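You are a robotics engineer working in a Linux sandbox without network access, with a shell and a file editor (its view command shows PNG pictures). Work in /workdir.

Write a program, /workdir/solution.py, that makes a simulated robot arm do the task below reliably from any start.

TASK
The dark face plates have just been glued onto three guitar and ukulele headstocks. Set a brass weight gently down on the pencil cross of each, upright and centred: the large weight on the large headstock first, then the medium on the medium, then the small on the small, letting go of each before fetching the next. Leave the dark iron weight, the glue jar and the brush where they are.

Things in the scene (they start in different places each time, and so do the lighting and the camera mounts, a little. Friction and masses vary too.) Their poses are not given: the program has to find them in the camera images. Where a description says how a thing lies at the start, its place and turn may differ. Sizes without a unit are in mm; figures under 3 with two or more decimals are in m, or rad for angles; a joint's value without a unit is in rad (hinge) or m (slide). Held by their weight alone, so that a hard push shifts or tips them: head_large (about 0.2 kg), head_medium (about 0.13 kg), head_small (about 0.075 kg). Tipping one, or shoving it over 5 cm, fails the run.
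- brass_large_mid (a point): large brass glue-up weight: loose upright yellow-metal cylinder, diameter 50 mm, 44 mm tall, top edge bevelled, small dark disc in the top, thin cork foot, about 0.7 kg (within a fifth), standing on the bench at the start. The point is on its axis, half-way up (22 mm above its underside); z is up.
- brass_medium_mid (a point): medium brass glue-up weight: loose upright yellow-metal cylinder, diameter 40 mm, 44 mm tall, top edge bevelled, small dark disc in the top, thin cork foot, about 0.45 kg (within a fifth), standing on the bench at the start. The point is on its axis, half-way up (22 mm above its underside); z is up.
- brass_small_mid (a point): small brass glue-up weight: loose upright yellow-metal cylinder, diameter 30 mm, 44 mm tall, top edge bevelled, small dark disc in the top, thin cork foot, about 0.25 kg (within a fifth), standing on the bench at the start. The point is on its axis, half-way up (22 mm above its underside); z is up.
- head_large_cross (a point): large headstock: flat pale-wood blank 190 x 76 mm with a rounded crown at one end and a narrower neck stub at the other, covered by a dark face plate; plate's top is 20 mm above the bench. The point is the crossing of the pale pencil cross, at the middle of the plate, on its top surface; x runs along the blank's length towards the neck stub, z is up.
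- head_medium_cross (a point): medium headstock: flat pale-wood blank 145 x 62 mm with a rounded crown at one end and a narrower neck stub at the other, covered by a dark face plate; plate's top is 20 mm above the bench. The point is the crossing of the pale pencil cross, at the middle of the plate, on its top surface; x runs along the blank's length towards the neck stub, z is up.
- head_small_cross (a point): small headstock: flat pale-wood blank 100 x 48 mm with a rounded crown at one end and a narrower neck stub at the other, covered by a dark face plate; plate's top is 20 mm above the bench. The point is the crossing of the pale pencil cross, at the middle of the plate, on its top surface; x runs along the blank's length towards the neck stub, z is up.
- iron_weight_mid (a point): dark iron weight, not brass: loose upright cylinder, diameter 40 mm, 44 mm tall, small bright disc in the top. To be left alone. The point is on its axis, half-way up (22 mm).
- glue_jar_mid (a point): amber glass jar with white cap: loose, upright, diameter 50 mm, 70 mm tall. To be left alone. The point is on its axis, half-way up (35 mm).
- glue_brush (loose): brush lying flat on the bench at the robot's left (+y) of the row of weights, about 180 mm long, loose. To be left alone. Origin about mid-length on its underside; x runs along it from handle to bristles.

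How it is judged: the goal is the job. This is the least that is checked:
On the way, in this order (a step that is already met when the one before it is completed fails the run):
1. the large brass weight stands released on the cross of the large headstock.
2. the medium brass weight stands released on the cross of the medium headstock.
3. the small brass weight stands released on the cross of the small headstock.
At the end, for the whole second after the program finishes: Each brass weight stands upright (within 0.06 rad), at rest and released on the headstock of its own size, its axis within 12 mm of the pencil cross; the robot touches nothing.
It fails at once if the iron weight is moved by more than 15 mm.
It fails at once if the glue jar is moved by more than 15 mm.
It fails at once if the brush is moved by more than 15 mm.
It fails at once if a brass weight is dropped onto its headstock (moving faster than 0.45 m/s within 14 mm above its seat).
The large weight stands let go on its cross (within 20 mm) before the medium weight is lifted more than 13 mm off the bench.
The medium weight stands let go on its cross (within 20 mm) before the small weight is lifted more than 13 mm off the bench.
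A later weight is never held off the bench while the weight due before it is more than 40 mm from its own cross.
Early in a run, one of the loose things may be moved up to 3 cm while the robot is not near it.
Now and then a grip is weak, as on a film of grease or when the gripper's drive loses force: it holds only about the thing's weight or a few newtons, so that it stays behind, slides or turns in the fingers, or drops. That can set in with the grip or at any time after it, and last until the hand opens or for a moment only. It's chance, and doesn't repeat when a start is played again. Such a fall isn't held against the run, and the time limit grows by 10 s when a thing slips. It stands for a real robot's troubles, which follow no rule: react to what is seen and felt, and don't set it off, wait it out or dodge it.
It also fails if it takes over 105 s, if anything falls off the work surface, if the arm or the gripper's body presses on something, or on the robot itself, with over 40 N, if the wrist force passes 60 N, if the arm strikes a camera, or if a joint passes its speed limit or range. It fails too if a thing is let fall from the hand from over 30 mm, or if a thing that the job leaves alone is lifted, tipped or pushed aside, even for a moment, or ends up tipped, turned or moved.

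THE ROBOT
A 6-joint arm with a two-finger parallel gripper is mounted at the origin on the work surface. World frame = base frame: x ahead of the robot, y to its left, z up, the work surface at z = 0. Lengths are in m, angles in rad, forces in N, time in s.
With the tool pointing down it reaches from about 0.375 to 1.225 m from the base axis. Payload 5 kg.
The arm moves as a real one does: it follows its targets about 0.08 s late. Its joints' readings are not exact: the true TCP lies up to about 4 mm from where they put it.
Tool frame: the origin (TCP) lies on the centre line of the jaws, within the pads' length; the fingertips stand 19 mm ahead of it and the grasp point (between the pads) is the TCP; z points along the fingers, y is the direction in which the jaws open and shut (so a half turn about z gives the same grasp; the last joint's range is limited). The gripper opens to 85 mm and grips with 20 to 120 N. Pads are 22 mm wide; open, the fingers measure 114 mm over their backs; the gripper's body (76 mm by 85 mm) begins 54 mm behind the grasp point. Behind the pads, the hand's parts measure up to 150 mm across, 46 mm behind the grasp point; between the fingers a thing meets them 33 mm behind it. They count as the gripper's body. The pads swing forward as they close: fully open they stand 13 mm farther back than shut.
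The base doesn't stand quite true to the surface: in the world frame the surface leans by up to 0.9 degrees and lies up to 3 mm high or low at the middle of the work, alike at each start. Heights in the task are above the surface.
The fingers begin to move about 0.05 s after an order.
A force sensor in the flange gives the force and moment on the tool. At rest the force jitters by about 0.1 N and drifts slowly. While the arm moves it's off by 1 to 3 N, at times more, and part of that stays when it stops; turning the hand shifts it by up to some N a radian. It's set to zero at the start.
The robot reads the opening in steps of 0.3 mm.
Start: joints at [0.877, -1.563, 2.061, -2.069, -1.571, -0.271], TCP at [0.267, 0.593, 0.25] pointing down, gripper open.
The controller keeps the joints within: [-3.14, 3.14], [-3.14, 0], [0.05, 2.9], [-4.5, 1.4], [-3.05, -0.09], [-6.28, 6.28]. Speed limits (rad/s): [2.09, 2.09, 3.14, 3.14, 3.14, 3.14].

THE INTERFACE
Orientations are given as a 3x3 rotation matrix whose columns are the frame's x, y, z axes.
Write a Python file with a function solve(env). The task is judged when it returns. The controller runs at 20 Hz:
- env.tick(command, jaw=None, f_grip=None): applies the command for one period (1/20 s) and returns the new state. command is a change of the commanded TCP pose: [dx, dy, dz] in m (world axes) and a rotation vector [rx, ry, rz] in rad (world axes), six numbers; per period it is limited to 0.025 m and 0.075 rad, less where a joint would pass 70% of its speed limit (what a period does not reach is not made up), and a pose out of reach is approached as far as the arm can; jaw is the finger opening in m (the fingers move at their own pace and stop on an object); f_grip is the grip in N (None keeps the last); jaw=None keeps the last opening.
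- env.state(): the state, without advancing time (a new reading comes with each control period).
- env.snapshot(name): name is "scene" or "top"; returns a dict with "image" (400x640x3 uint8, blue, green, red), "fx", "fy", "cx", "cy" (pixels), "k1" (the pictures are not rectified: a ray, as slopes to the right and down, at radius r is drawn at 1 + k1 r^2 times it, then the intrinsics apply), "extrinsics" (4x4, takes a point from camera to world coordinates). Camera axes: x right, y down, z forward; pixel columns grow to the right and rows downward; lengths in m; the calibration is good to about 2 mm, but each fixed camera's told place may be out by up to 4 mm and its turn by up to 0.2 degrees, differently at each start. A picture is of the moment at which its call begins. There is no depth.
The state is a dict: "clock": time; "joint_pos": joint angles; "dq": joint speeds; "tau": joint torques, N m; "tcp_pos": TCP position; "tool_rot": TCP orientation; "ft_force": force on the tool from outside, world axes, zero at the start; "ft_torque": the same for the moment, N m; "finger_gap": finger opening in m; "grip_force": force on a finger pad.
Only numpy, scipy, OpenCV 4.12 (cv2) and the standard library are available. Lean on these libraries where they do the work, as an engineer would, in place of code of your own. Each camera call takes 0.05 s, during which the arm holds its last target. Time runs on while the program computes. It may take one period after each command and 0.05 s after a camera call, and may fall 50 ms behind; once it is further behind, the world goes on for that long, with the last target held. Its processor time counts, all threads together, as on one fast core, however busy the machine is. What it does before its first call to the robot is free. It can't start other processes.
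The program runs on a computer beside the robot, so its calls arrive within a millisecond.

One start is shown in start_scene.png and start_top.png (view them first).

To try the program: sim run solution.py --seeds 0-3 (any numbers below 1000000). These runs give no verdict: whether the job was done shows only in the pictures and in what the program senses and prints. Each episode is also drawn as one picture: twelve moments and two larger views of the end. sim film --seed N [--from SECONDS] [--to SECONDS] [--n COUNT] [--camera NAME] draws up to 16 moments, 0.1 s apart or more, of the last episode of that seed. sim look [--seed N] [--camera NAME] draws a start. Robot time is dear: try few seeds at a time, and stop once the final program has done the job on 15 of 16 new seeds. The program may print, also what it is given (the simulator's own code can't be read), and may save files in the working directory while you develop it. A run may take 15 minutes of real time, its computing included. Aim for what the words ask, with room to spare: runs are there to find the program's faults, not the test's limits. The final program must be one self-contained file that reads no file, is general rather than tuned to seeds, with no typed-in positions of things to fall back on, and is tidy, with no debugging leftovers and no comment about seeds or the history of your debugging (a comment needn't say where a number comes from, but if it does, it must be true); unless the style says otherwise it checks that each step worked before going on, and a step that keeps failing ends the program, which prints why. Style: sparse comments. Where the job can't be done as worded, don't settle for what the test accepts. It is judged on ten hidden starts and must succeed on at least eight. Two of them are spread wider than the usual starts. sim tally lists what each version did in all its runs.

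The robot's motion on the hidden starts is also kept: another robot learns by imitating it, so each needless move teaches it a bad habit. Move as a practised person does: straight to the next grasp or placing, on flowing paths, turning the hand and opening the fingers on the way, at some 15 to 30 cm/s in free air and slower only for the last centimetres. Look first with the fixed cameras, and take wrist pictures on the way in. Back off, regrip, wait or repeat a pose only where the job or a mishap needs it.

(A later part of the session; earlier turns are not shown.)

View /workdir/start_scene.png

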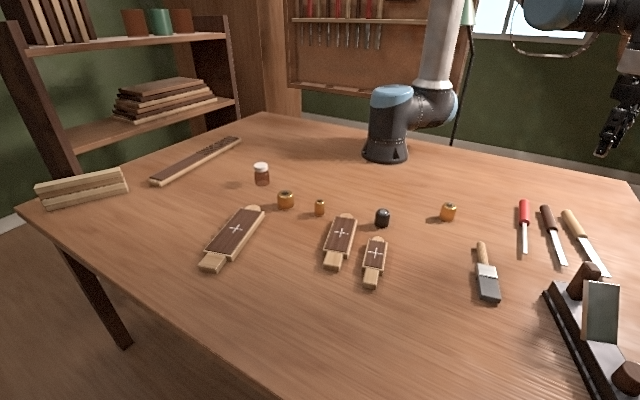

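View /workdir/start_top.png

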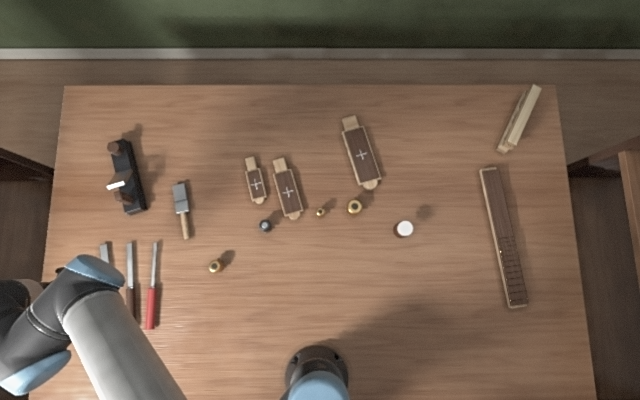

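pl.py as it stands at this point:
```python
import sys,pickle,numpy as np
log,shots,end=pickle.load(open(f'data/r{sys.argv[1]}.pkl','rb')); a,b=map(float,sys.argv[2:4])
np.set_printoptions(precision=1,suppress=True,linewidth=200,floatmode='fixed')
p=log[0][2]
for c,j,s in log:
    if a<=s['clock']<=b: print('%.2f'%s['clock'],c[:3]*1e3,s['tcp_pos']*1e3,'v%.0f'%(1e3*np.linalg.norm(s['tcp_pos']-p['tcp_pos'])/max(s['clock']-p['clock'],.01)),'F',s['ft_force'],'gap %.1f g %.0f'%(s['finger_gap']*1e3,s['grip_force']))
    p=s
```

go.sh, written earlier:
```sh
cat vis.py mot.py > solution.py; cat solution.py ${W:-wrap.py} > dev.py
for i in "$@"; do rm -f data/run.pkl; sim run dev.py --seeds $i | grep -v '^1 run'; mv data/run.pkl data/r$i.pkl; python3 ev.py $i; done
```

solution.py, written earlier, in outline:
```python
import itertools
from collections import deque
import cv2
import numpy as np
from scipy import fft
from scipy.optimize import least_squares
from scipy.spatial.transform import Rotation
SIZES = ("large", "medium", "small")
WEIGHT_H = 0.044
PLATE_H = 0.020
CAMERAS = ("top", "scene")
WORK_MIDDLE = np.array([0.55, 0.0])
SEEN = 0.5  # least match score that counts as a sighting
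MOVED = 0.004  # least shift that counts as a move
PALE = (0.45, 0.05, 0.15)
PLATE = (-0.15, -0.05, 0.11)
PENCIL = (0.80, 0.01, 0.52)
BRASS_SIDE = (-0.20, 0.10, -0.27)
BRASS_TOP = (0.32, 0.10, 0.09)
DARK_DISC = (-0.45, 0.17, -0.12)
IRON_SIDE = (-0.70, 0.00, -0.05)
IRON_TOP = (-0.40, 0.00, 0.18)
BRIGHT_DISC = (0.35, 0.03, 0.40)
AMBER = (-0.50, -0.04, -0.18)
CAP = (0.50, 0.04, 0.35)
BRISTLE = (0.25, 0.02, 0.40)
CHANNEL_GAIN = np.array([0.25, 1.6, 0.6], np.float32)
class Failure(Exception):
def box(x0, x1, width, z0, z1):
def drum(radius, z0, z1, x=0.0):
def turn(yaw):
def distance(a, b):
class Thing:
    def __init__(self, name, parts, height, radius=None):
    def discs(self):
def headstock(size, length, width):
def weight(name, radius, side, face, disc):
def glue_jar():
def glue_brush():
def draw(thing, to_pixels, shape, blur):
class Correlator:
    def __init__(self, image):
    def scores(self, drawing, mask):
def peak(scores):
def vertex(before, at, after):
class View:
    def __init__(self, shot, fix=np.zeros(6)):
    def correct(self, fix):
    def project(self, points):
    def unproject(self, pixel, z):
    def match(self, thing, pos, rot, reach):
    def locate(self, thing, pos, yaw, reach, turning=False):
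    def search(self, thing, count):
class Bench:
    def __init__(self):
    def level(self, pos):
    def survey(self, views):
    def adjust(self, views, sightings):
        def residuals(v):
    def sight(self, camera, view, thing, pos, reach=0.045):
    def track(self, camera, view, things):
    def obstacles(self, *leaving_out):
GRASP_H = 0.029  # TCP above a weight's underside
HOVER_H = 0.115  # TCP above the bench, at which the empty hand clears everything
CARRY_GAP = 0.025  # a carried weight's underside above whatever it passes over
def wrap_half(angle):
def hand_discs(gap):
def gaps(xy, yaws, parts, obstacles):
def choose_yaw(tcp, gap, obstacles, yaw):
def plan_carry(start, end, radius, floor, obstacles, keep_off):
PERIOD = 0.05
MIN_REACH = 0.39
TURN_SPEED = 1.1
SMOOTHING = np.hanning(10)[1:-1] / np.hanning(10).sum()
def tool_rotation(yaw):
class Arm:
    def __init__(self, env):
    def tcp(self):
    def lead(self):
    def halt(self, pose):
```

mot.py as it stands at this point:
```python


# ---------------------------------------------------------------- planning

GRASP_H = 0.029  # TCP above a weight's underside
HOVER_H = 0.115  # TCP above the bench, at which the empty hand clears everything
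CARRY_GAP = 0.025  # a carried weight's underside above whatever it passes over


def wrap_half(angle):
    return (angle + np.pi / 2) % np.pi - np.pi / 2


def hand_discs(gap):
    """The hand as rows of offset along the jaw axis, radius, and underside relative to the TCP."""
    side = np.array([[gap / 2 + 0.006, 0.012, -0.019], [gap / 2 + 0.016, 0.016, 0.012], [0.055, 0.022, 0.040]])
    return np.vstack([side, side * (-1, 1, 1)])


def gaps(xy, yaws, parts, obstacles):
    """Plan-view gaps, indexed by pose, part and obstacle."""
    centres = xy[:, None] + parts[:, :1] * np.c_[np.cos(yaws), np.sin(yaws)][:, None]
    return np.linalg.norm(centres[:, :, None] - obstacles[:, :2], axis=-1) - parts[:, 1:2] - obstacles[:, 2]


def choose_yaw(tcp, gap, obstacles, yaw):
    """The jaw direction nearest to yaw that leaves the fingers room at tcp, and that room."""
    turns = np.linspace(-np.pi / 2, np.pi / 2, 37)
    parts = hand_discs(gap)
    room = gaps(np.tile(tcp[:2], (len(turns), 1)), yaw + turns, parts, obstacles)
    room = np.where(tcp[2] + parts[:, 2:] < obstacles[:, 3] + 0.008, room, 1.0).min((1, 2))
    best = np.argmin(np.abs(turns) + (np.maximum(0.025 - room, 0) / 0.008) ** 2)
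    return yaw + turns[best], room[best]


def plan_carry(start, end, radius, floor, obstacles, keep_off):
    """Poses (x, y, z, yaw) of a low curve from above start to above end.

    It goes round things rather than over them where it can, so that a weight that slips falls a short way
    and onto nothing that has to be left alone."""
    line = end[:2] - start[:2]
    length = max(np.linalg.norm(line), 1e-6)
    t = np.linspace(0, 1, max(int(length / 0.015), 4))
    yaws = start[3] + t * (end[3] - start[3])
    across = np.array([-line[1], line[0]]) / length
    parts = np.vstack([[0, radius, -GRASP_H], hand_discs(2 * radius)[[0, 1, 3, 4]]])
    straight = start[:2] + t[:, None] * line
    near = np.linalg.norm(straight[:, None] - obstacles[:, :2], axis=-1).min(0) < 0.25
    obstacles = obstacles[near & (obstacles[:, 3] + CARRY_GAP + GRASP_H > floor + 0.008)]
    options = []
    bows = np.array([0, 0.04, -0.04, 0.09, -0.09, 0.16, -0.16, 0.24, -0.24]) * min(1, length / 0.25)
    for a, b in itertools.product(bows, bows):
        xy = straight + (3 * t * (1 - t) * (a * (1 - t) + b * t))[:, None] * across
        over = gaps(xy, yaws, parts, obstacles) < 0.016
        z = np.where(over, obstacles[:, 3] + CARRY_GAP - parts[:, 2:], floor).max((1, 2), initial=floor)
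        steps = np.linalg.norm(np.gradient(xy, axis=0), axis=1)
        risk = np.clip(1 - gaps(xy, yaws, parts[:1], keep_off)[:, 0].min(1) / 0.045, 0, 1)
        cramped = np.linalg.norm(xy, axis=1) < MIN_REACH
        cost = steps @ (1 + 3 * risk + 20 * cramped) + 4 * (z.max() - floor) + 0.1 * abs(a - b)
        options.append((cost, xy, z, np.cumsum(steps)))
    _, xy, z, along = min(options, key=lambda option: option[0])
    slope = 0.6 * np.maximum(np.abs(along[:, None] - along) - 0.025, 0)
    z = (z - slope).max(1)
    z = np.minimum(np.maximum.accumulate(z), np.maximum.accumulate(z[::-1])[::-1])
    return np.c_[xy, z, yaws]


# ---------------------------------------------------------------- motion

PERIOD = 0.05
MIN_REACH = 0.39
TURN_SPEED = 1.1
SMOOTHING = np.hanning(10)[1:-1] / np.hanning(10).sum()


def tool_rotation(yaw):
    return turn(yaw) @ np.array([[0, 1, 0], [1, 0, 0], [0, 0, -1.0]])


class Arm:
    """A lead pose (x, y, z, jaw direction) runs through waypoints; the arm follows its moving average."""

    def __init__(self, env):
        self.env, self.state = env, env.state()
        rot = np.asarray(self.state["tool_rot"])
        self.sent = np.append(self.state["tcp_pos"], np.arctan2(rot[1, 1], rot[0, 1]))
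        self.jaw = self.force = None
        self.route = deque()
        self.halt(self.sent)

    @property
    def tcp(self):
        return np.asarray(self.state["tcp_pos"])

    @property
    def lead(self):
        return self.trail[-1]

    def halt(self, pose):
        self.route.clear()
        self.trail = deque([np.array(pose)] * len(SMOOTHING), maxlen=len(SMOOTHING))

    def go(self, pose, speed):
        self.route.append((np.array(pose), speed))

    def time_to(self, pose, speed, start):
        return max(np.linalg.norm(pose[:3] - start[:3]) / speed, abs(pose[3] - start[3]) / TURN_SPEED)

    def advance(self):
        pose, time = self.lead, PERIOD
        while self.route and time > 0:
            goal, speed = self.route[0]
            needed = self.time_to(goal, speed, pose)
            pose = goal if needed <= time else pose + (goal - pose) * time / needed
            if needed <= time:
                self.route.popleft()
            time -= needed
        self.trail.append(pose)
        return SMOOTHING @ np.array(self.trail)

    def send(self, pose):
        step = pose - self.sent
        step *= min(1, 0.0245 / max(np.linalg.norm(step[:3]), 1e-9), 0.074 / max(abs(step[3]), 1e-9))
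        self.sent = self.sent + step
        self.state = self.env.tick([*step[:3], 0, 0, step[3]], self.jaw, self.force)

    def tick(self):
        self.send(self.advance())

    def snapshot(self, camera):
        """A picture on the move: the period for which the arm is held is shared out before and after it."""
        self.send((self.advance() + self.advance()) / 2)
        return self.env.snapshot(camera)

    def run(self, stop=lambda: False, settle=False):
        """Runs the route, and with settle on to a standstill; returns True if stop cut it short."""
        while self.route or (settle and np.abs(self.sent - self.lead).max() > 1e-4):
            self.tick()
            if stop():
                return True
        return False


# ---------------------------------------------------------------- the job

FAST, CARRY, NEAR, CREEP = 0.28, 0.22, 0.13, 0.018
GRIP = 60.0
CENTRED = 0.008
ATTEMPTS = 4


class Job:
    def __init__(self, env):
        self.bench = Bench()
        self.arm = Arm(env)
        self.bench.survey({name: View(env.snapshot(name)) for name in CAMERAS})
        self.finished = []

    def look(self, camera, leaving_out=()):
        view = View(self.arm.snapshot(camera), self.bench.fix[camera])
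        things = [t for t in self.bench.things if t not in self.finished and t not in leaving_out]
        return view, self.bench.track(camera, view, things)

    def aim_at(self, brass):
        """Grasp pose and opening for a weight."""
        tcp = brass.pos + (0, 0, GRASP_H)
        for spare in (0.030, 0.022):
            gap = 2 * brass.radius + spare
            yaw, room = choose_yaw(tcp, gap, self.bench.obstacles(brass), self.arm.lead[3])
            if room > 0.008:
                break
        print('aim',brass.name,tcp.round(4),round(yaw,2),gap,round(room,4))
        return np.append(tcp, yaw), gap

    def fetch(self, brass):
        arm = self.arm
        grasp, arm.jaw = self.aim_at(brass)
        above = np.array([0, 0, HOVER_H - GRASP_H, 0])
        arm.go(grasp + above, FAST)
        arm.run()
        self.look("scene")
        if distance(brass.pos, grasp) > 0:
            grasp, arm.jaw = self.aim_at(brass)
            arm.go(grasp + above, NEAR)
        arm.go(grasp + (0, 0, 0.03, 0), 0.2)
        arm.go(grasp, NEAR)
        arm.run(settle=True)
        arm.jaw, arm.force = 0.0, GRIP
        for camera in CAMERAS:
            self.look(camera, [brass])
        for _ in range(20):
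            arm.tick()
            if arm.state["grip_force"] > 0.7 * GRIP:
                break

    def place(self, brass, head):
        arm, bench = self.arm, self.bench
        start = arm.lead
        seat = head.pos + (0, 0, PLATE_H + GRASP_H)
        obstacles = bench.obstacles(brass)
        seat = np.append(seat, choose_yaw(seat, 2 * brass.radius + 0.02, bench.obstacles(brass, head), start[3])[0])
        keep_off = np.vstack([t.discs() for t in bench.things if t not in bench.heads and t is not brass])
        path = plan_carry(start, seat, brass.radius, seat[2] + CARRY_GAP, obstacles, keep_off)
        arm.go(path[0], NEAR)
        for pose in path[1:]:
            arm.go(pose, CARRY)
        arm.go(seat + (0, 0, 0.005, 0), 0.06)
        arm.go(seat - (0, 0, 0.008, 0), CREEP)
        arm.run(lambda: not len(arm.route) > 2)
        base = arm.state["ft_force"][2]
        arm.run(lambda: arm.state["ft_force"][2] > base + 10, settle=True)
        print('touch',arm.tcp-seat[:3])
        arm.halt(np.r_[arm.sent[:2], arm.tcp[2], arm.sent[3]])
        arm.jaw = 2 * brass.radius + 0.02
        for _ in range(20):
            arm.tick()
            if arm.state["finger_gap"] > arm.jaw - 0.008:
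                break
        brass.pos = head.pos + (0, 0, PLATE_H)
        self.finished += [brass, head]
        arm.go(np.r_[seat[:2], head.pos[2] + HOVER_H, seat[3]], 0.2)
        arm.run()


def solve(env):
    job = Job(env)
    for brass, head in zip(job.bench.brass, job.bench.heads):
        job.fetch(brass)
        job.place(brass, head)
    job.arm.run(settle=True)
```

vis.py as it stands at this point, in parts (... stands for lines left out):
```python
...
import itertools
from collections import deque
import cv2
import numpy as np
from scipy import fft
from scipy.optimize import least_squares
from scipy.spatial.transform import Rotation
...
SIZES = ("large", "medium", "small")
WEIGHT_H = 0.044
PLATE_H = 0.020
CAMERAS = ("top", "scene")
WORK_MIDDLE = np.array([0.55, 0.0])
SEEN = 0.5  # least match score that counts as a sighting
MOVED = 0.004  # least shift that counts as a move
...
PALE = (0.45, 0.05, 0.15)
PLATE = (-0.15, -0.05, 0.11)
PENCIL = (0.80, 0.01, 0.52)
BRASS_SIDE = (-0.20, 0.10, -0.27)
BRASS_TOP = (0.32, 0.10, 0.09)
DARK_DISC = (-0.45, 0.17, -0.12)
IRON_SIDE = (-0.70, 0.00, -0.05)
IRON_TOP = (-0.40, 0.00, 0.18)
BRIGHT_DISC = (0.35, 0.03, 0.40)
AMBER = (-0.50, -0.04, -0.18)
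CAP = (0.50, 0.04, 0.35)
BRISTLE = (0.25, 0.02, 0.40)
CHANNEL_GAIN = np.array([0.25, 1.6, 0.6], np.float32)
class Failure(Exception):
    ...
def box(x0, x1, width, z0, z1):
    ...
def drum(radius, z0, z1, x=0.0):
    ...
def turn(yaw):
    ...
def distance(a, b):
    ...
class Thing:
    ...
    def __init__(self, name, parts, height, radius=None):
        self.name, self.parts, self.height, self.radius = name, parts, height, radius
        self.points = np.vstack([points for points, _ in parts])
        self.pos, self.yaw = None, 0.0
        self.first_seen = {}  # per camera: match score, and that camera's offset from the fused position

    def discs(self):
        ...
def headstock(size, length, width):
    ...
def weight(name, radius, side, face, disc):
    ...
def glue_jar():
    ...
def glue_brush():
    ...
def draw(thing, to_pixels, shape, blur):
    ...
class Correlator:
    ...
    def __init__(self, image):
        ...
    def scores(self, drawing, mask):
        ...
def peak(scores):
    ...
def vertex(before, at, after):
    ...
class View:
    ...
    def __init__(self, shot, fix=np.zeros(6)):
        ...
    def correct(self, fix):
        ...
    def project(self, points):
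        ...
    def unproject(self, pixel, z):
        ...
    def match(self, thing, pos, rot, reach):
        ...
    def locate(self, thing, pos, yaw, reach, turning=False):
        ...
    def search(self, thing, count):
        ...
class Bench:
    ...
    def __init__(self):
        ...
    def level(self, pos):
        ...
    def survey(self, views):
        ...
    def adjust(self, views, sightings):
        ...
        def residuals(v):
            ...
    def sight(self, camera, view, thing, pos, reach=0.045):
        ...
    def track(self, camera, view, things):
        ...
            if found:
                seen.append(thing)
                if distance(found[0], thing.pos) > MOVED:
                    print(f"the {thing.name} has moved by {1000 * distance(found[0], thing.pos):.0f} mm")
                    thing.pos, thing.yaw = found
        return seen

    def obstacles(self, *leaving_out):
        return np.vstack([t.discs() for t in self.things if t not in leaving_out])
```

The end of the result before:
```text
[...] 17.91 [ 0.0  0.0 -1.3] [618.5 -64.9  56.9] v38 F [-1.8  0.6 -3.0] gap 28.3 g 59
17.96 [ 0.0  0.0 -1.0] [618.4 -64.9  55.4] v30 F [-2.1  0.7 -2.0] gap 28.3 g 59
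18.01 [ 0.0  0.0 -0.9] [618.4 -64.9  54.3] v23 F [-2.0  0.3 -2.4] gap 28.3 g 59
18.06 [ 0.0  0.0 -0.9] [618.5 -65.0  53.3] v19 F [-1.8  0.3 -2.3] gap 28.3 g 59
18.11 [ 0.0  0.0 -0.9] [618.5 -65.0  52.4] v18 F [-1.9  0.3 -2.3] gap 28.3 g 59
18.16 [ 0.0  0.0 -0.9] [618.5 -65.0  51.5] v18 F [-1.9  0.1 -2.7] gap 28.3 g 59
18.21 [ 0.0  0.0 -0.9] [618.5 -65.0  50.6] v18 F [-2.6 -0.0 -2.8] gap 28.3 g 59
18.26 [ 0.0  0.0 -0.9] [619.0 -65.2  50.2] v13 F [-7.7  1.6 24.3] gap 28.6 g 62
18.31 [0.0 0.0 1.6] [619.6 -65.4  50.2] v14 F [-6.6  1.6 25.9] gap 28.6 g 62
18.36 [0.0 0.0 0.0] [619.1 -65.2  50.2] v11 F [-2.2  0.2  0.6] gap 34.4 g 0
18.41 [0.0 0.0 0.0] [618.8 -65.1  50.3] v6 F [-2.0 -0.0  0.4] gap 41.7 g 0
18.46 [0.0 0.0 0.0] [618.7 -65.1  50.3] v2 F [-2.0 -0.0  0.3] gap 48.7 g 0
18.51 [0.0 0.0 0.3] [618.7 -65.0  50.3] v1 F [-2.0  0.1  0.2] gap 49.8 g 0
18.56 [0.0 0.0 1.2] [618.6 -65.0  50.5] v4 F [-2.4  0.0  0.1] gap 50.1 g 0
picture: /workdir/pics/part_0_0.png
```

```bash
cd /workdir; python3 - <<'E'
s=open('mot.py').read()
s=s[:s.index('FAST, CARRY')]+'''FAST, CARRY, NEAR, LOWER, CREEP = 0.28, 0.22, 0.13, 0.06, 0.012
GRIP, EASED_GRIP = 35.0, 20.0
TOUCH = 4.0  # upward force that means the weight is seated
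CENTRED = 0.008
ATTEMPTS = 4


def raised(pose, by):
    return pose + (0, 0, by, 0)


class Job:
    def __init__(self, env):
        self.bench = Bench()
        self.arm = Arm(env)
        self.bench.survey({name: View(env.snapshot(name)) for name in CAMERAS})
        self.finished = []
        self.held_gap = 0.0

    def run(self):
        bench = self.bench
        for brass, head, following in zip(bench.brass, bench.heads, bench.brass[1:] + [None]):
            for _ in range(ATTEMPTS):
                if self.pick(brass) and self.place(brass, head) and self.check(brass, head, following):
                    break
            else:
                raise Failure(f"the {brass.name} is not on its cross after {ATTEMPTS} attempts")
            self.finished += [brass, head]

    def look(self, camera, *leaving_out):
        view = View(self.arm.snapshot(camera), self.bench.fix[camera])
        things = [t for t in self.bench.things if t not in self.finished and t not in leaving_out]
        return view, self.bench.track(camera, view, things)

    def hover(self, pose):
        return np.array([pose[0], pose[1], self.bench.level(pose) + HOVER_H, pose[3]])

    def head_for(self, brass, speed=FAST):
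        """Sends the empty hand to above the weight; returns the grasp pose and opening."""
        arm = self.arm
        tcp = brass.pos + (0, 0, GRASP_H)
        for spare in (0.030, 0.022):
            gap = 2 * brass.radius + spare
            yaw, room = choose_yaw(tcp, gap, self.bench.obstacles(brass), arm.lead[3])
            if room > 0.008:
                break
        grasp = np.append(tcp, yaw)
        arm.route.clear()
        if arm.lead[2] < self.hover(arm.lead)[2] - 0.005:
            arm.go(self.hover(arm.lead), CARRY)
        arm.go(self.hover(grasp), speed)
        return grasp, gap

    def pick(self, brass):
        arm = self.arm
        grasp, arm.jaw = self.head_for(brass)
        arm.run()
        if brass not in self.look("scene")[1] and not brass.just_found:
            print(f"the {brass.name} is not where it was")
            return self.find(brass, brass.pos)
        brass.just_found = False
        if distance(brass.pos, grasp) > 0:
            grasp, arm.jaw = self.head_for(brass, NEAR)
        arm.go(raised(grasp, 0.035), 0.2)
        arm.go(grasp, 0.11)
        base = arm.lift_force
        if arm.run(lambda: arm.lift_force > base + 15, settle=True):
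            print(f"the fingers met something on the way to the {brass.name}")
            arm.halt()
            return self.find(brass, brass.pos)
        arm.jaw, arm.force = 2 * brass.radius - 0.012, GRIP
        for camera in CAMERAS:
            self.look(camera, brass)
        gripped = arm.wait(lambda: arm.state["grip_force"] > 0.6 * GRIP, 0.5)
        self.held_gap = arm.state["finger_gap"]
        if not gripped or abs(self.held_gap - 2 * brass.radius) > 0.005:
            print(f"no good grip on the {brass.name}")
            self.release(brass)
            return False
        return True

    def lost(self):
        return self.arm.state["finger_gap"] < self.held_gap - 0.002

    def place(self, brass, head):
        arm, bench = self.arm, self.bench
        start = arm.lead
        seat = head.pos + (0, 0, PLATE_H + GRASP_H)
        seat = np.append(seat, choose_yaw(seat, 2 * brass.radius + 0.02, bench.obstacles(brass, head), start[3])[0])
        keep_off = bench.obstacles(brass, *bench.heads)
        path = plan_carry(start, seat, brass.radius, seat[2] + CARRY_GAP, bench.obstacles(brass), keep_off)
        arm.go(path[0], NEAR)
        for pose in path[1:]:
            arm.go(pose, CARRY)
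        arm.run(lambda: self.lost() or len(arm.route) < min(4, len(path)))
        if not self.lost():
            self.look("scene", brass)
            if distance(head.pos, seat) > 0:
                seat[:3] = head.pos + (0, 0, PLATE_H + GRASP_H)
                arm.route.clear()
                arm.go([*seat[:2], *path[-1, 2:]], NEAR)
            arm.run(self.lost)
        if not self.lost():
            arm.force = EASED_GRIP
            arm.go(raised(seat, 0.025), NEAR)
            arm.go(raised(seat, 0.005), LOWER)
            arm.go(raised(seat, -0.007), CREEP)
            arm.run(lambda: self.lost() or distance(arm.tcp, seat) < 0.002)
            self.look("scene", *bench.things)
            unloaded = arm.lift_force + 2200 * 4.8 * brass.radius ** 2
            arm.run(lambda: self.lost() or arm.lift_force > unloaded + TOUCH, settle=True)
        if self.lost():
            print(f"the {brass.name} slipped out")
            return self.recover(brass, head)
        print('touch',((arm.tcp-seat[:3])*1e3).round(1), arm.lift_force-unloaded)
        arm.halt()
        self.release(brass)
        brass.pos = head.pos + (0, 0, PLATE_H)
        return True

    def release(self, brass):
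        arm = self.arm
        arm.jaw = 2 * brass.radius + 0.02
        arm.wait(lambda: arm.state["finger_gap"] > arm.jaw - 0.008, 1.0)

    def recover(self, brass, head):
        """After a slip; True if the weight has ended up on its cross all the same."""
        arm = self.arm
        arm.route.clear()
        arm.jaw = 2 * brass.radius + 0.02
        if distance(arm.tcp, brass.pos) < 0.015:
            arm.halt()
            return False
        self.find(brass, arm.tcp)
        return False

    def check(self, brass, head, following):
        """Looks at the weight just set down while the hand leaves for the following one."""
        arm = self.arm
        arm.go(self.hover(arm.lead), 0.2)
        if following:
            self.head_for(following)
        arm.run(lambda: following and arm.tcp[2] > head.pos[2] + HOVER_H - 0.015, settle=True)
        view, _ = self.look("scene", brass, head)
        found = self.bench.sight("scene", view, brass, brass.pos, 0.03)
        print('check', view.locate(brass,brass.pos,0,8)[0], brass.first_seen['scene'][0], found and ((found[0]-brass.pos)*1e3).round(1))
        if found:
            brass.pos = found[0]
        else:
            self.find(brass, brass.pos)
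        if distance(brass.pos, head.pos) > CENTRED:
            print(f"the {brass.name} is {1000 * distance(brass.pos, head.pos):.0f} mm off its cross")
            return False
        return True

    def find(self, brass, near):
        """Takes the arm out of both cameras' way to find a weight that has gone astray."""
        arm, bench = self.arm, self.bench
        bearing = np.arctan2(near[1], near[0])
        side = 1 if bearing > -0.15 else -1
        for aside in (bearing + side * 0.75, bearing - side * 0.75):
            arm.route.clear()
            arm.go(self.hover(arm.lead), CARRY)
            arm.go([0.48 * np.cos(aside), 0.48 * np.sin(aside), 0.17, arm.lead[3]], FAST)
            arm.run(settle=True)
            views = {camera: self.look(camera, brass)[0] for camera in CAMERAS}
            if bench.rediscover(views, brass):
                brass.just_found = True
                return False
        raise Failure(f"cannot find the {brass.name} standing anywhere")


def solve(env):
    try:
        Job(env).run()
    except Failure as failure:
        print("stopped:", failure)
'''
s=s.replace('''        self.route = deque()
        self.halt(self.sent)
''','''        self.route = deque()
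        self.trail = deque([self.sent] * len(SMOOTHING), maxlen=len(SMOOTHING))
''')
s=s.replace('''    def halt(self, pose):
        self.route.clear()
        self.trail = deque([np.array(pose)] * len(SMOOTHING), maxlen=len(SMOOTHING))
''','''    @property
    def lift_force(self):
        return self.state["ft_force"][2]

    def halt(self):
        """Stops at once, taking back the downward travel that the arm has not made yet."""
        self.route.clear()
        self.trail.extend([np.r_[self.sent[:2], max(self.tcp[2], self.sent[2]), self.sent[3]]] * len(SMOOTHING))
''')
s=s.replace('''                return True
        return False


# ---------------------------------------------------------------- the job''','''                return True
        return False

    def wait(self, done, timeout):
        for _ in range(round(timeout / PERIOD)):
            self.tick()
            if done():
                return True
        return False


# ---------------------------------------------------------------- the job''')
open('mot.py','w').write(s)
s=open('vis.py').read()
s=s.replace("        self.first_seen = {}","        self.just_found = False\n        self.first_seen = {}")
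s=s.replace('''    def obstacles(self''','''    def rediscover(self, views, brass):
        """Finds a weight anew, standing on the bench or on a headstock."""
        top, scene = views["top"], views["scene"]
        others = [t for t in self.things if t.radius and t is not brass]
        options = []
        for pos, _ in top.search(brass, 6):
            for height in (0, PLATE_H):
                z = self.level(pos) + height
                start = top.unproject(top.project(pos + (0, 0, WEIGHT_H)), z + WEIGHT_H) - (0, 0, WEIGHT_H)
                score, at, _ = top.locate(brass, start, 0, 4)
                score2, at2, _ = scene.locate(brass, at, 0, 3)
                if distance(at, at2) < 0.007 and all(distance(at, t.pos) > 0.025 for t in others):
                    options.append((min(score, score2), at))
        score, pos = max(options, key=lambda option: option[0], default=(0, None))
        print('redisc',score,pos)
        if score > SEEN:
            brass.pos = pos
        return score > SEEN

    def obstacles(self''')
open('vis.py','w').write(s)
E
bash go.sh 1 2 3 4
```

```text
seed 1: ran (26.34 s, 0.34 s of it while the program computed)
  peaks (forces smoothed over 0.04 s; joint_speed as a share of its limit): {'wrist_N': 14.19, 'joint_speed': 0.43}
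  printed:
    the large brass weight has moved by 21 mm
    touch [-0.2  0.1 -0.8] 10.062924536990616
    check 0.6835405230522156 0.8179612159729004 [-3.4 -2.   0. ]
    touch [-0.2  0.2  1.5] 11.687943881522939
    check 0.6450884938240051 0.8399173021316528 None
    redisc 0.6891298890113831 [ 0.51319646 -0.23883387  0.02135524]
    touch [-0.2 -0.   0.4] 13.468825622438581
    check 0.6756972074508667 0.8278963565826416 [-2.   2.4  0. ]
    done at 23.44
seed 1 drawn, picture: /workdir/pics/film_28_1.png
  EVAL 1  [-2.1 -0.9] (0.56 0.69, head moved 1) [-1.8 -1.3] (0.56 0.70, head moved 0) [-2.2  1.5] (0.50 0.57, head moved 1) others [0.  0.4 0.2]
seed 2: ran (24.92 s, 0.33 s of it while the program computed)
  peaks (forces smoothed over 0.04 s; joint_speed as a share of its limit): {'wrist_N': 21.62, 'joint_speed': 0.48}
  printed:
    the medium headstock has moved by 29 mm
    touch [-0.3 -0.1 -2.7] 8.54528217589733
    check 0.655764639377594 0.7168958187103271 [ 1.3 -1.2 -0. ]
    touch [-0.3  0.2  2. ] 8.486846392691879
    check 0.6395832300186157 0.7468069791793823 [-1.4 -0.1  0. ]
    touch [ 0.2 -0.1  0.7] 19.567907056609723
    check 0.5950452089309692 0.6718252897262573 [ 0.2  0.1 -0. ]
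    done at 21.43
seed 2 drawn, picture: /workdir/pics/film_29_2.png
  EVAL 2  [-0.4  1.7] (0.47 0.77, head moved 1) [-2.7 -0.4] (0.61 0.73, head moved 29) [-1.8 -0.7] (0.63 0.56, head moved 1) others [0.2 0.1 0.2]
seed 3: ran (21.86 s, 0.46 s of it while the program computed)
  peaks (forces smoothed over 0.04 s; joint_speed as a share of its limit): {'wrist_N': 18.36, 'joint_speed': 0.36}
  printed:
    touch [-0.1  0.  -0.1] 8.379821152862867
    check 0.7457643747329712 0.7817878127098083 [-1.  -0.6 -0. ]
    touch [-0.2  0.1 -0.9] 9.988338446605132
    check 0.6940259337425232 0.7821336388587952 [-0.7  1.1 -0. ]
    the brush has moved by 9 mm
    the brush has moved by 10 mm
    touch [ 0.2  0.1 -0.5] 17.410977916236163
    check 0.6590700149536133 0.8097589612007141 [0.1 1.5 0. ]
    done at 19.11
seed 3 drawn, picture: /workdir/pics/film_30_3.png
  EVAL 3  [-1.7 -0.4] (0.58 0.77, head moved 1) [-1.3  0.6] (0.60 0.73, head moved 1) [-1.4  2.4] (0.45 0.68, head moved 1) others [0.1 0.2 0.1]
seed 4: ran (23.45 s, 0.25 s of it while the program computed)
  peaks (forces smoothed over 0.04 s; joint_speed as a share of its limit): {'wrist_N': 16.74, 'joint_speed': 0.44}
  printed:
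    touch [-0.1  0.  -1.4] 11.237168088728337
    check 0.6536779999732971 0.8169506788253784 None
    redisc 0.7467182874679565 [0.57036995 0.117172   0.02078278]
    touch [-0.3  0.2  2.6] 8.588656288722396
    check 0.7263711094856262 0.8366677761077881 [-4.4 -1.5  0. ]
    the iron weight has moved by 4 mm
    the iron weight has moved by 5 mm
    touch [ 0. -0. -0.] 13.118916813359142
    check 0.7210018038749695 0.815336287021637 [-3.1 -1.6  0. ]
    done at 20.05
seed 4 drawn, picture: /workdir/pics/film_31_4.png
  EVAL 4  [-5.2  0.8] (0.45 0.77, head moved 2) [-5.1 -1.8] (0.48 0.76, head moved 1) [-5.4 -3. ] (0.45 0.72, head moved 1) others [0.1 0.2 0.1]
```

```bash
cd /workdir; cat > t4.py <<'E'
import sys,pickle
from solution import *
np.set_printoptions(precision=1,suppress=True,linewidth=200)
ims=[]
for i in sys.argv[1:]:
    log,shots,end=pickle.load(open(f'data/r{i}.pkl','rb'))
    b=Bench(); b.survey({n:View(s) for _,n,s in shots[:2]})
    st={s['clock']:s for _,_,s in log}
    for t,n,sh in shots[2:]:
        s=st[t]
        if n=='scene' and s['grip_force']>10:
            w=min(b.brass,key=lambda w:abs(2*w.radius-s['finger_gap'])); v=View(sh,b.fix[n]); p=s['tcp_pos']-(0,0,GRASP_H)
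            sc,at,_=v.locate(w,p,0,8); print(i,'%.2f'%t,w.name[:5],'%.2f'%sc,(at-p)*1e3,'z%.0f'%(p[2]*1e3))
            u=v.project(s['tcp_pos']).astype(int); ims.append(cv2.resize(sh['image'][u[1]-30:u[1]+30,u[0]-30:u[0]+30],None,fx=4,fy=4,interpolation=cv2.INTER_CUBIC))
ims+=[ims[0]*0]*(-len(ims)%6)
cv2.imwrite('pics/z.png',np.vstack([np.hstack(ims[k:k+6]) for k in range(0,len(ims),6)]))
E
python3 t4.py 1 2 3 4; python3 pl.py 4 2.5 7.2
```

View /workdir/pics/z.png

```text
1 6.64 large 0.51 [-2.5 11.7  0. ] z45
1 7.19 large 0.52 [-6.5  6.7 -0. ] z39
1 12.09 mediu 0.39 [-0.3  5.7  0. ] z46
1 12.64 mediu 0.52 [-2.4  9.   0. ] z39
1 21.34 small 0.00 [-22.  -24.1  -0. ] z43
1 21.94 small 0.16 [-4.  13.9  0. ] z34
2 7.92 large 0.45 [0.6 0.6 0. ] z44
2 8.57 large 0.42 [ 2.3  3.6 -0. ] z34
2 14.03 mediu 0.64 [3.4 3.8 0. ] z47
2 14.53 mediu 0.61 [2.9 2.7 0. ] z40
2 19.38 small 0.53 [0.8 3.5 0. ] z46
2 19.93 small 0.51 [0.7 1.3 0. ] z37
3 5.56 large 0.53 [0.1 3.8 0. ] z46
3 6.11 large 0.56 [-0.9  2.2  0. ] z37
3 11.06 mediu 0.58 [-1.7  2.3  0. ] z47
3 11.61 mediu 0.58 [-1.5  2.2 -0. ] z40
3 16.91 small 0.24 [ 7.3 17.1 -0. ] z43
3 17.51 small 0.26 [10.5 16.8  0. ] z34
4 5.65 large 0.38 [-10.4  15.3   0. ] z45
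4 6.20 large 0.36 [-4.   4.5  0. ] z36
4 13.50 mediu 0.44 [-6.6 12.5 -0. ] z46
4 14.05 mediu 0.42 [-4.2  8.7  0. ] z37
4 17.90 small 0.31 [-8.8 10.1  0. ] z46
4 18.45 small 0.38 [-10.4   6.9   0. ] z40
2.50 [  2.9 -13.4  -2.7] [377.4  81.1 147.6] v280 F [ 1.5 -1.9 -0.6] gap 80.1 g 0
2.55 [  2.9 -13.4  -2.7] [380.3  67.6 144.9] v280 F [ 0.3 -1.1 -0.3] gap 80.1 g 0
2.60 [  2.9 -13.4  -2.7] [383.2  54.2 142.2] v280 F [ 0.0 -1.2 -0.0] gap 80.1 g 0
2.65 [  2.9 -13.4  -2.7] [386.1  40.8 139.5] v280 F [ 0.9 -1.0  1.7] gap 80.1 g 0
2.70 [  2.9 -13.4  -2.7] [389.0  27.4 136.9] v280 F [ 1.6 -1.2 -0.7] gap 80.1 g 0
2.75 [  2.9 -13.4  -2.7] [391.9  13.9 134.2] v280 F [ 0.5 -0.7  0.8] gap 80.1 g 0
2.80 [  2.9 -13.4  -2.7] [394.8   0.5 131.5] v280 F [-0.4 -1.1 -0.1] gap 80.1 g 0
2.85 [  2.9 -13.4  -2.7] [397.7 -12.9 128.8] v280 F [ 1.4 -0.1 -0.3] gap 80.1 g 0
2.90 [  2.8 -13.1  -2.6] [400.6 -26.3 126.1] v279 F [1.4 0.3 1.4] gap 80.1 g 0
2.95 [  3.7 -16.9  -3.4] [403.5 -39.9 123.4] v283 F [0.5 3.5 1.0] gap 80.1 g 0
3.05 [  2.6 -12.0  -2.7] [408.1 -61.4 119.1] v224 F [ 0.8  1.4 -0.8] gap 80.1 g 0
3.10 [ 0.9 -4.2 -2.0] [409.7 -69.4 117.1] v168 F [ 0.7 -2.4 -0.3] gap 80.1 g 0
3.15 [ 0.4 -1.9 -3.2] [411.2 -75.7 115.1] v135 F [ 1.8 -2.3  1.3] gap 80.1 g 0
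3.20 [ 0.1 -0.5 -5.1] [412.0 -78.9 112.2] v88 F [ 2.8 -2.1  1.2] gap 80.1 g 0
3.25 [ 0.0 -0.0 -7.2] [412.3 -80.3 107.8] v92 F [ 1.8 -0.7  0.9] gap 80.1 g 0
3.30 [ 0.0  0.0 -8.7] [412.4 -80.6 101.4] v127 F [ 2.4 -1.0  2.2] gap 80.1 g 0
3.35 [ 0.0  0.0 -9.3] [412.4 -80.6  93.5] v159 F [2.7 0.2 1.5] gap 80.1 g 0
3.40 [ 0.0  0.0 -8.8] [412.3 -80.6  84.6] v178 F [ 2.5 -0.5  0.7] gap 80.1 g 0
3.45 [ 0.0  0.0 -7.8] [412.2 -80.5  75.7] v179 F [ 3.2 -1.5 -0.0] gap 80.1 g 0
3.50 [ 0.0  0.0 -6.9] [412.1 -80.4  67.4] v165 F [ 1.2 -0.4 -0.4] gap 80.1 g 0
3.55 [ 0.0  0.0 -6.1] [412.0 -80.3  60.1] v147 F [ 1.4 -1.0 -0.3] gap 80.1 g 0
3.60 [ 0.0  0.0 -5.6] [412.0 -80.3  53.6] v129 F [2.3 0.5 0.1] gap 80.1 g 0
3.65 [ 0.0  0.0 -5.1] [412.0 -80.3  47.8] v116 F [ 0.9  0.0 -1.8] gap 80.1 g 0
3.70 [ 0.0  0.0 -4.4] [412.0 -80.3  42.5] v105 F [ 1.0 -0.8 -0.0] gap 80.1 g 0
3.75 [ 0.0  0.0 -3.3] [412.0 -80.3  37.9] v91 F [ 1.4 -0.7 -0.0] gap 80.1 g 0
3.80 [ 0.0  0.0 -2.1] [412.0 -80.3  34.2] v75 F [ 1.3 -1.1 -0.4] gap 80.1 g 0
3.85 [ 0.0  0.0 -1.1] [411.9 -80.3  31.6] v52 F [ 1.1 -0.8 -0.2] gap 80.1 g 0
3.90 [ 0.0  0.0 -0.4] [411.9 -80.2  30.1] v31 F [ 1.0 -0.7 -1.1] gap 80.1 g 0
3.95 [ 0.0  0.0 -0.1] [411.9 -80.3  29.4] v13 F [ 1.1 -0.8 -0.3] gap 80.1 g 0
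4.05 [0.0 0.0 0.0] [412.0 -80.3  29.1] v3 F [ 1.5 -0.9  0.0] gap 67.5 g 0
4.15 [0.0 0.0 0.0] [412.3 -80.5  29.4] v5 F [ 1.4 -1.6  0.2] gap 52.9 g 0
4.20 [0.0 0.0 0.0] [412.5 -80.6  29.5] v5 F [-1.1  1.7 17.6] gap 49.0 g 33
4.25 [0.0 0.0 0.2] [412.5 -80.6  29.6] v1 F [-0.5  0.6 12.5] gap 49.0 g 34
4.30 [0.0 0.0 0.8] [412.5 -80.6  29.7] v3 F [ 3.4 -2.0 -1.8] gap 48.7 g 36
4.35 [0.0 0.0 1.8] [412.0 -80.3  30.0] v12 F [ 1.0 -1.0 -8.9] gap 48.7 g 37
4.40 [0.0 0.0 3.2] [411.6 -80.0  31.2] v26 F [ 0.9 -0.8 -8.7] gap 48.7 g 37
4.45 [0.0 0.0 4.7] [411.5 -80.0  33.8] v52 F [ 1.1 -1.4 -9.2] gap 48.7 g 37
4.50 [0.0 0.0 5.7] [411.4 -79.9  37.8] v80 F [ 1.5 -0.8 -9.2] gap 48.7 g 37
4.55 [0.0 0.0 6.3] [411.5 -80.0  43.0] v104 F [ 1.4 -0.1 -9.7] gap 48.7 g 37
4.60 [0.3 0.0 6.3] [411.5 -79.9  49.0] v120 F [ 1.1 -0.8 -8.7] gap 48.7 g 37
4.65 [1.3 0.2 5.7] [411.9 -79.9  55.2] v125 F [ 1.9 -1.0 -7.6] gap 48.7 g 37
4.70 [3.1 0.5 4.7] [412.9 -79.8  61.2] v120 F [ 0.4 -1.3 -6.7] gap 48.7 g 37
4.75 [5.4 0.9 3.3] [415.4 -79.4  66.2] v113 F [ 0.2 -2.0 -5.7] gap 48.7 g 37
4.80 [7.6 1.6 1.9] [419.9 -78.7  70.1] v119 F [-0.4 -2.1 -5.1] gap 48.7 g 37
4.85 [9.3 2.4 0.8] [426.6 -77.4  72.6] v146 F [ 0.3 -1.0 -4.8] gap 48.7 g 37
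4.90 [10.1  3.3  0.2] [435.2 -75.4  74.0] v178 F [ 1.1 -1.5 -6.7] gap 48.7 g 37
4.95 [10.0  4.2  0.0] [444.8 -72.5  74.5] v201 F [-0.2 -1.3 -7.1] gap 48.7 g 37
5.00 [9.6 5.1 0.0] [454.7 -68.8  74.6] v213 F [ 1.5 -1.2 -7.1] gap 48.7 g 37
5.05 [9.0 6.1 0.0] [464.4 -64.0  74.6] v216 F [ 2.1 -0.5 -8.5] gap 48.7 g 37
5.10 [8.3 6.9 0.0] [473.6 -58.4  74.6] v216 F [ 2.4 -0.6 -8.3] gap 48.7 g 37
5.15 [7.6 7.7 0.0] [482.2 -51.8  74.5] v216 F [ 1.8  0.1 -7.6] gap 48.7 g 37
5.20 [6.9 8.4 0.0] [490.1 -44.4  74.5] v217 F [ 1.8 -2.0 -8.6] gap 48.7 g 37
5.25 [6.2 9.0 0.0] [497.3 -36.3  74.5] v217 F [ 3.2 -1.8 -8.3] gap 48.7 g 37
5.30 [5.6 9.4 0.0] [503.8 -27.5  74.5] v218 F [ 1.8 -0.9 -7.3] gap 48.7 g 37
5.35 [5.1 9.7 0.0] [509.6 -18.3  74.4] v218 F [ 0.3 -1.9 -8.2] gap 48.7 g 37
5.40 [4.6 9.9 0.0] [514.9  -8.7  74.4] v219 F [ 1.2 -1.5 -7.9] gap 48.7 g 37
5.45 [ 4.3 10.1  0.0] [519.8   1.1  74.4] v219 F [ 0.9 -2.0 -8.8] gap 48.7 g 37
5.50 [ 4.1 10.2  0.0] [524.2  11.1  74.4] v219 F [ 1.6 -1.3 -7.9] gap 48.7 g 37
5.55 [ 3.9 10.3  0.0] [528.3  21.3  74.4] v220 F [ 1.5 -0.9 -8.1] gap 48.7 g 37
5.60 [ 3.9 10.3  0.0] [532.3  31.6  74.4] v220 F [ 2.1 -0.4 -7.3] gap 48.7 g 37
5.65 [ 6.0 15.3  0.0] [536.4  42.3  74.4] v229 F [ 0.3 -3.5 -7.4] gap 48.7 g 37
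5.75 [ 6.5 15.1  0.0] [543.9  61.2  74.4] v204 F [-0.2 -6.9 -6.8] gap 48.7 g 37
5.80 [4.7 9.8 0.0] [548.0  71.2  74.3] v216 F [ 1.4 -0.8 -6.1] gap 48.7 g 37
5.85 [ 4.9  9.3 -0.1] [553.0  81.9  74.3] v235 F [-0.0 -0.7 -7.8] gap 48.7 g 37
5.90 [ 4.7  8.1 -0.4] [557.9  91.5  74.3] v217 F [ 0.6 -0.8 -7.2] gap 48.7 g 37
5.95 [ 3.9  6.3 -0.9] [562.7 100.1  74.1] v195 F [ 1.4 -0.3 -7.8] gap 48.7 g 37
6.00 [ 2.8  4.2 -1.5] [566.9 107.0  73.4] v163 F [ 1.9 -0.1 -7.0] gap 48.7 g 37
6.05 [ 1.6  2.3 -2.1] [570.1 112.1  72.2] v122 F [ 3.1  1.0 -7.3] gap 48.7 g 37
6.10 [ 0.6  0.9 -2.6] [572.2 115.2  70.3] v84 F [ 2.1  1.0 -6.7] gap 48.7 g 37
6.15 [ 0.1  0.2 -2.9] [573.3 116.8  68.0] v61 F [ 2.2 -0.1 -7.7] gap 48.7 g 37
6.20 [ 0.0  0.0 -4.2] [573.6 117.4  65.0] v61 F [ 1.9  0.3 -6.0] gap 48.7 g 37
6.30 [ 0.0  0.0 -3.4] [573.4 117.5  59.6] v54 F [ 0.5 -1.1 -6.1] gap 48.7 g 37
6.35 [ 0.0  0.0 -1.6] [573.6 117.5  57.5] v43 F [ 0.7 -1.7 -7.6] gap 48.7 g 37
6.40 [ 0.0  0.0 -1.1] [573.5 117.5  55.4] v42 F [ 1.6 -1.4 -7.6] gap 48.7 g 37
6.45 [ 0.0  0.0 -0.8] [573.4 117.4  53.9] v29 F [ 1.3 -0.9 -8.1] gap 48.7 g 37
6.50 [ 0.0  0.0 -0.6] [573.4 117.4  53.0] v20 F [ 1.3 -0.5 -7.7] gap 48.7 g 37
6.55 [ 0.0  0.0 -0.6] [573.5 117.4  52.2] v14 F [ 1.6 -1.0 -7.2] gap 48.7 g 37
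6.60 [ 0.0  0.0 -0.6] [573.5 117.4  51.6] v12 F [ 1.4 -0.6 -6.9] gap 48.7 g 37
6.65 [ 0.0  0.0 -0.6] [573.5 117.4  51.1] v12 F [ 1.5 -1.2 -6.9] gap 48.7 g 37
6.70 [ 0.0  0.0 -0.6] [573.5 117.4  50.5] v12 F [ 1.7 -1.4 -7.3] gap 48.7 g 37
6.75 [ 0.0  0.0 -0.6] [573.5 117.4  49.9] v12 F [ 1.5 -0.9 -7.1] gap 48.7 g 37
6.80 [ 0.0  0.0 -0.6] [573.5 117.4  49.3] v12 F [ 1.4 -0.6 -7.2] gap 48.7 g 37
6.85 [ 0.0  0.0 -0.6] [573.5 117.4  48.7] v12 F [-0.2 -1.1 -1.5] gap 48.7 g 38
6.90 [ 0.0  0.0 -0.6] [573.9 117.4  48.5] v9 F [-2.0 -0.5 11.8] gap 48.7 g 39
6.95 [0.0 0.0 0.7] [574.4 117.4  48.4] v9 F [-2.6 -0.3 15.3] gap 48.7 g 40
7.00 [0.0 0.0 0.0] [574.2 117.4  48.4] v5 F [ 1.5 -1.1  0.1] gap 54.6 g 0
7.05 [0.0 0.0 0.0] [574.1 117.4  48.4] v2 F [ 1.3 -0.8  0.4] gap 61.9 g 0
7.10 [0.0 0.0 0.0] [574.1 117.4  48.5] v1 F [ 1.3 -1.2  0.5] gap 68.9 g 0
7.15 [0.0 0.0 0.3] [574.1 117.4  48.5] v1 F [ 1.5 -1.2  0.2] gap 70.0 g 0
7.20 [0.0 0.0 1.3] [574.0 117.4  48.7] v5 F [ 1.4 -1.1 -0.4] gap 70.0 g 0
```

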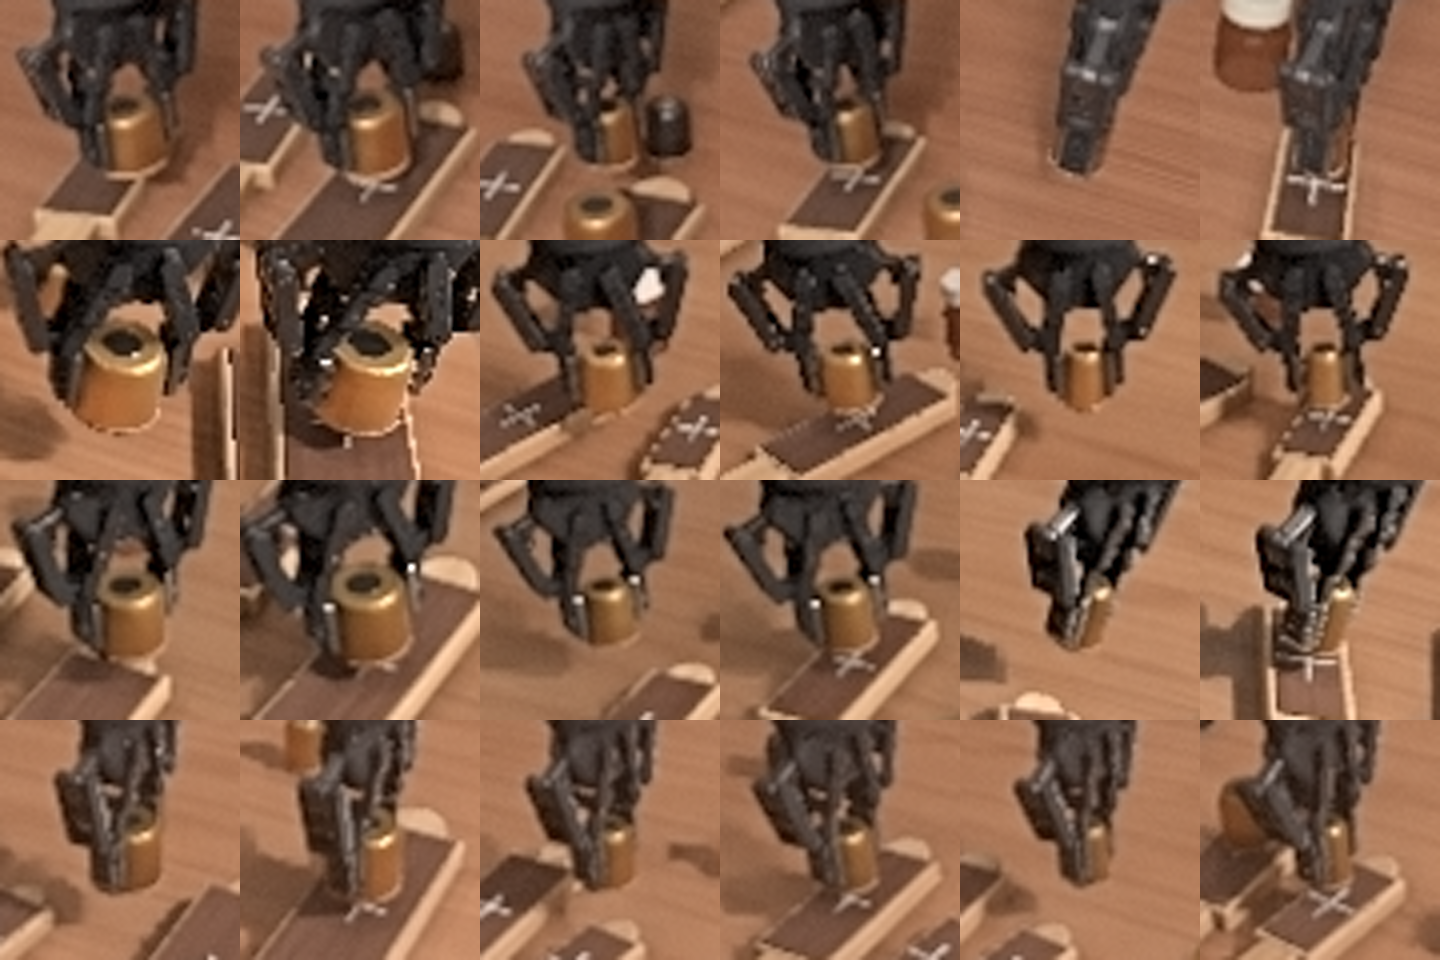

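```bash
cd /workdir; cat > exp.py <<'E'

def solve(env):
    global GRIP
    job=Job(env); arm=job.arm
    for brass,g,v in ((job.bench.brass[0],20.,.06),(job.bench.brass[1],20.,.04),(job.bench.brass[2],26.,.03)):
        GRIP=g
        if not job.pick(brass): continue
        p=arm.lead; arm.go(raised(p,.02),.13); arm.run(settle=True)
        arm.go(raised(p,-.007),v); F=[]
        def f():
            F.append((round(arm.tcp[2]*1e3,1),round(arm.lift_force))); return arm.lift_force>4
        arm.run(f,settle=True); arm.halt()
        for _ in range(3): arm.tick(); f()
        print(g,v,arm.state['grip_force'],[(float(a),b) for a,b in F[-7:]]); job.release(brass)
E
cat solution.py exp.py > dev.py; sim run dev.py --seeds 5-6
```

```text
seed 5: ran (14.84 s, 0.34 s of it while the program computed)
  peaks (forces smoothed over 0.04 s; joint_speed as a share of its limit): {'wrist_N': 51.57, 'joint_speed': 0.33}
  printed:
    the medium brass weight has moved by 23 mm
    20.0 0.06 22.702423816781447 [(34.3, -8), (31.3, -7), (28.3, -8), (26.0, 52), (25.2, 49), (25.8, -7), (25.8, -6)]
    20.0 0.04 21.617366972168384 [(36.0, -4), (34.0, -4), (32.0, -4), (30.1, 47), (29.8, 52), (30.2, 0), (30.2, 0)]
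    26.0 0.03 25.972661601481377 [(34.9, -3), (33.4, -3), (31.9, 0), (31.4, 50), (31.3, 50), (31.8, 3), (31.8, 3)]
seed 6: ran (15.32 s, 0.33 s of it while the program computed)
  peaks (forces smoothed over 0.04 s; joint_speed as a share of its limit): {'wrist_N': 52.38, 'joint_speed': 0.34}
  printed:
    20.0 0.06 21.854946973035112 [(34.2, -7), (31.2, -6), (28.2, -6), (26.0, 49), (25.0, 47), (25.5, -6), (25.6, -6)]
    20.0 0.04 20.77769310824806 [(35.9, -3), (33.9, -4), (31.9, -3), (30.0, 48), (29.6, 46), (30.0, -1), (30.0, -1)]
    the large brass weight has moved by 4 mm
    26.0 0.03 26.293309817556292 [(29.2, -3), (27.7, -3), (26.2, 1), (25.6, 55), (25.3, 56), (25.8, 1), (25.8, 2)]
seed 5 drawn, picture: /workdir/pics/film_33_5.png
seed 6 drawn, picture: /workdir/pics/film_33_6.png
2 run
```

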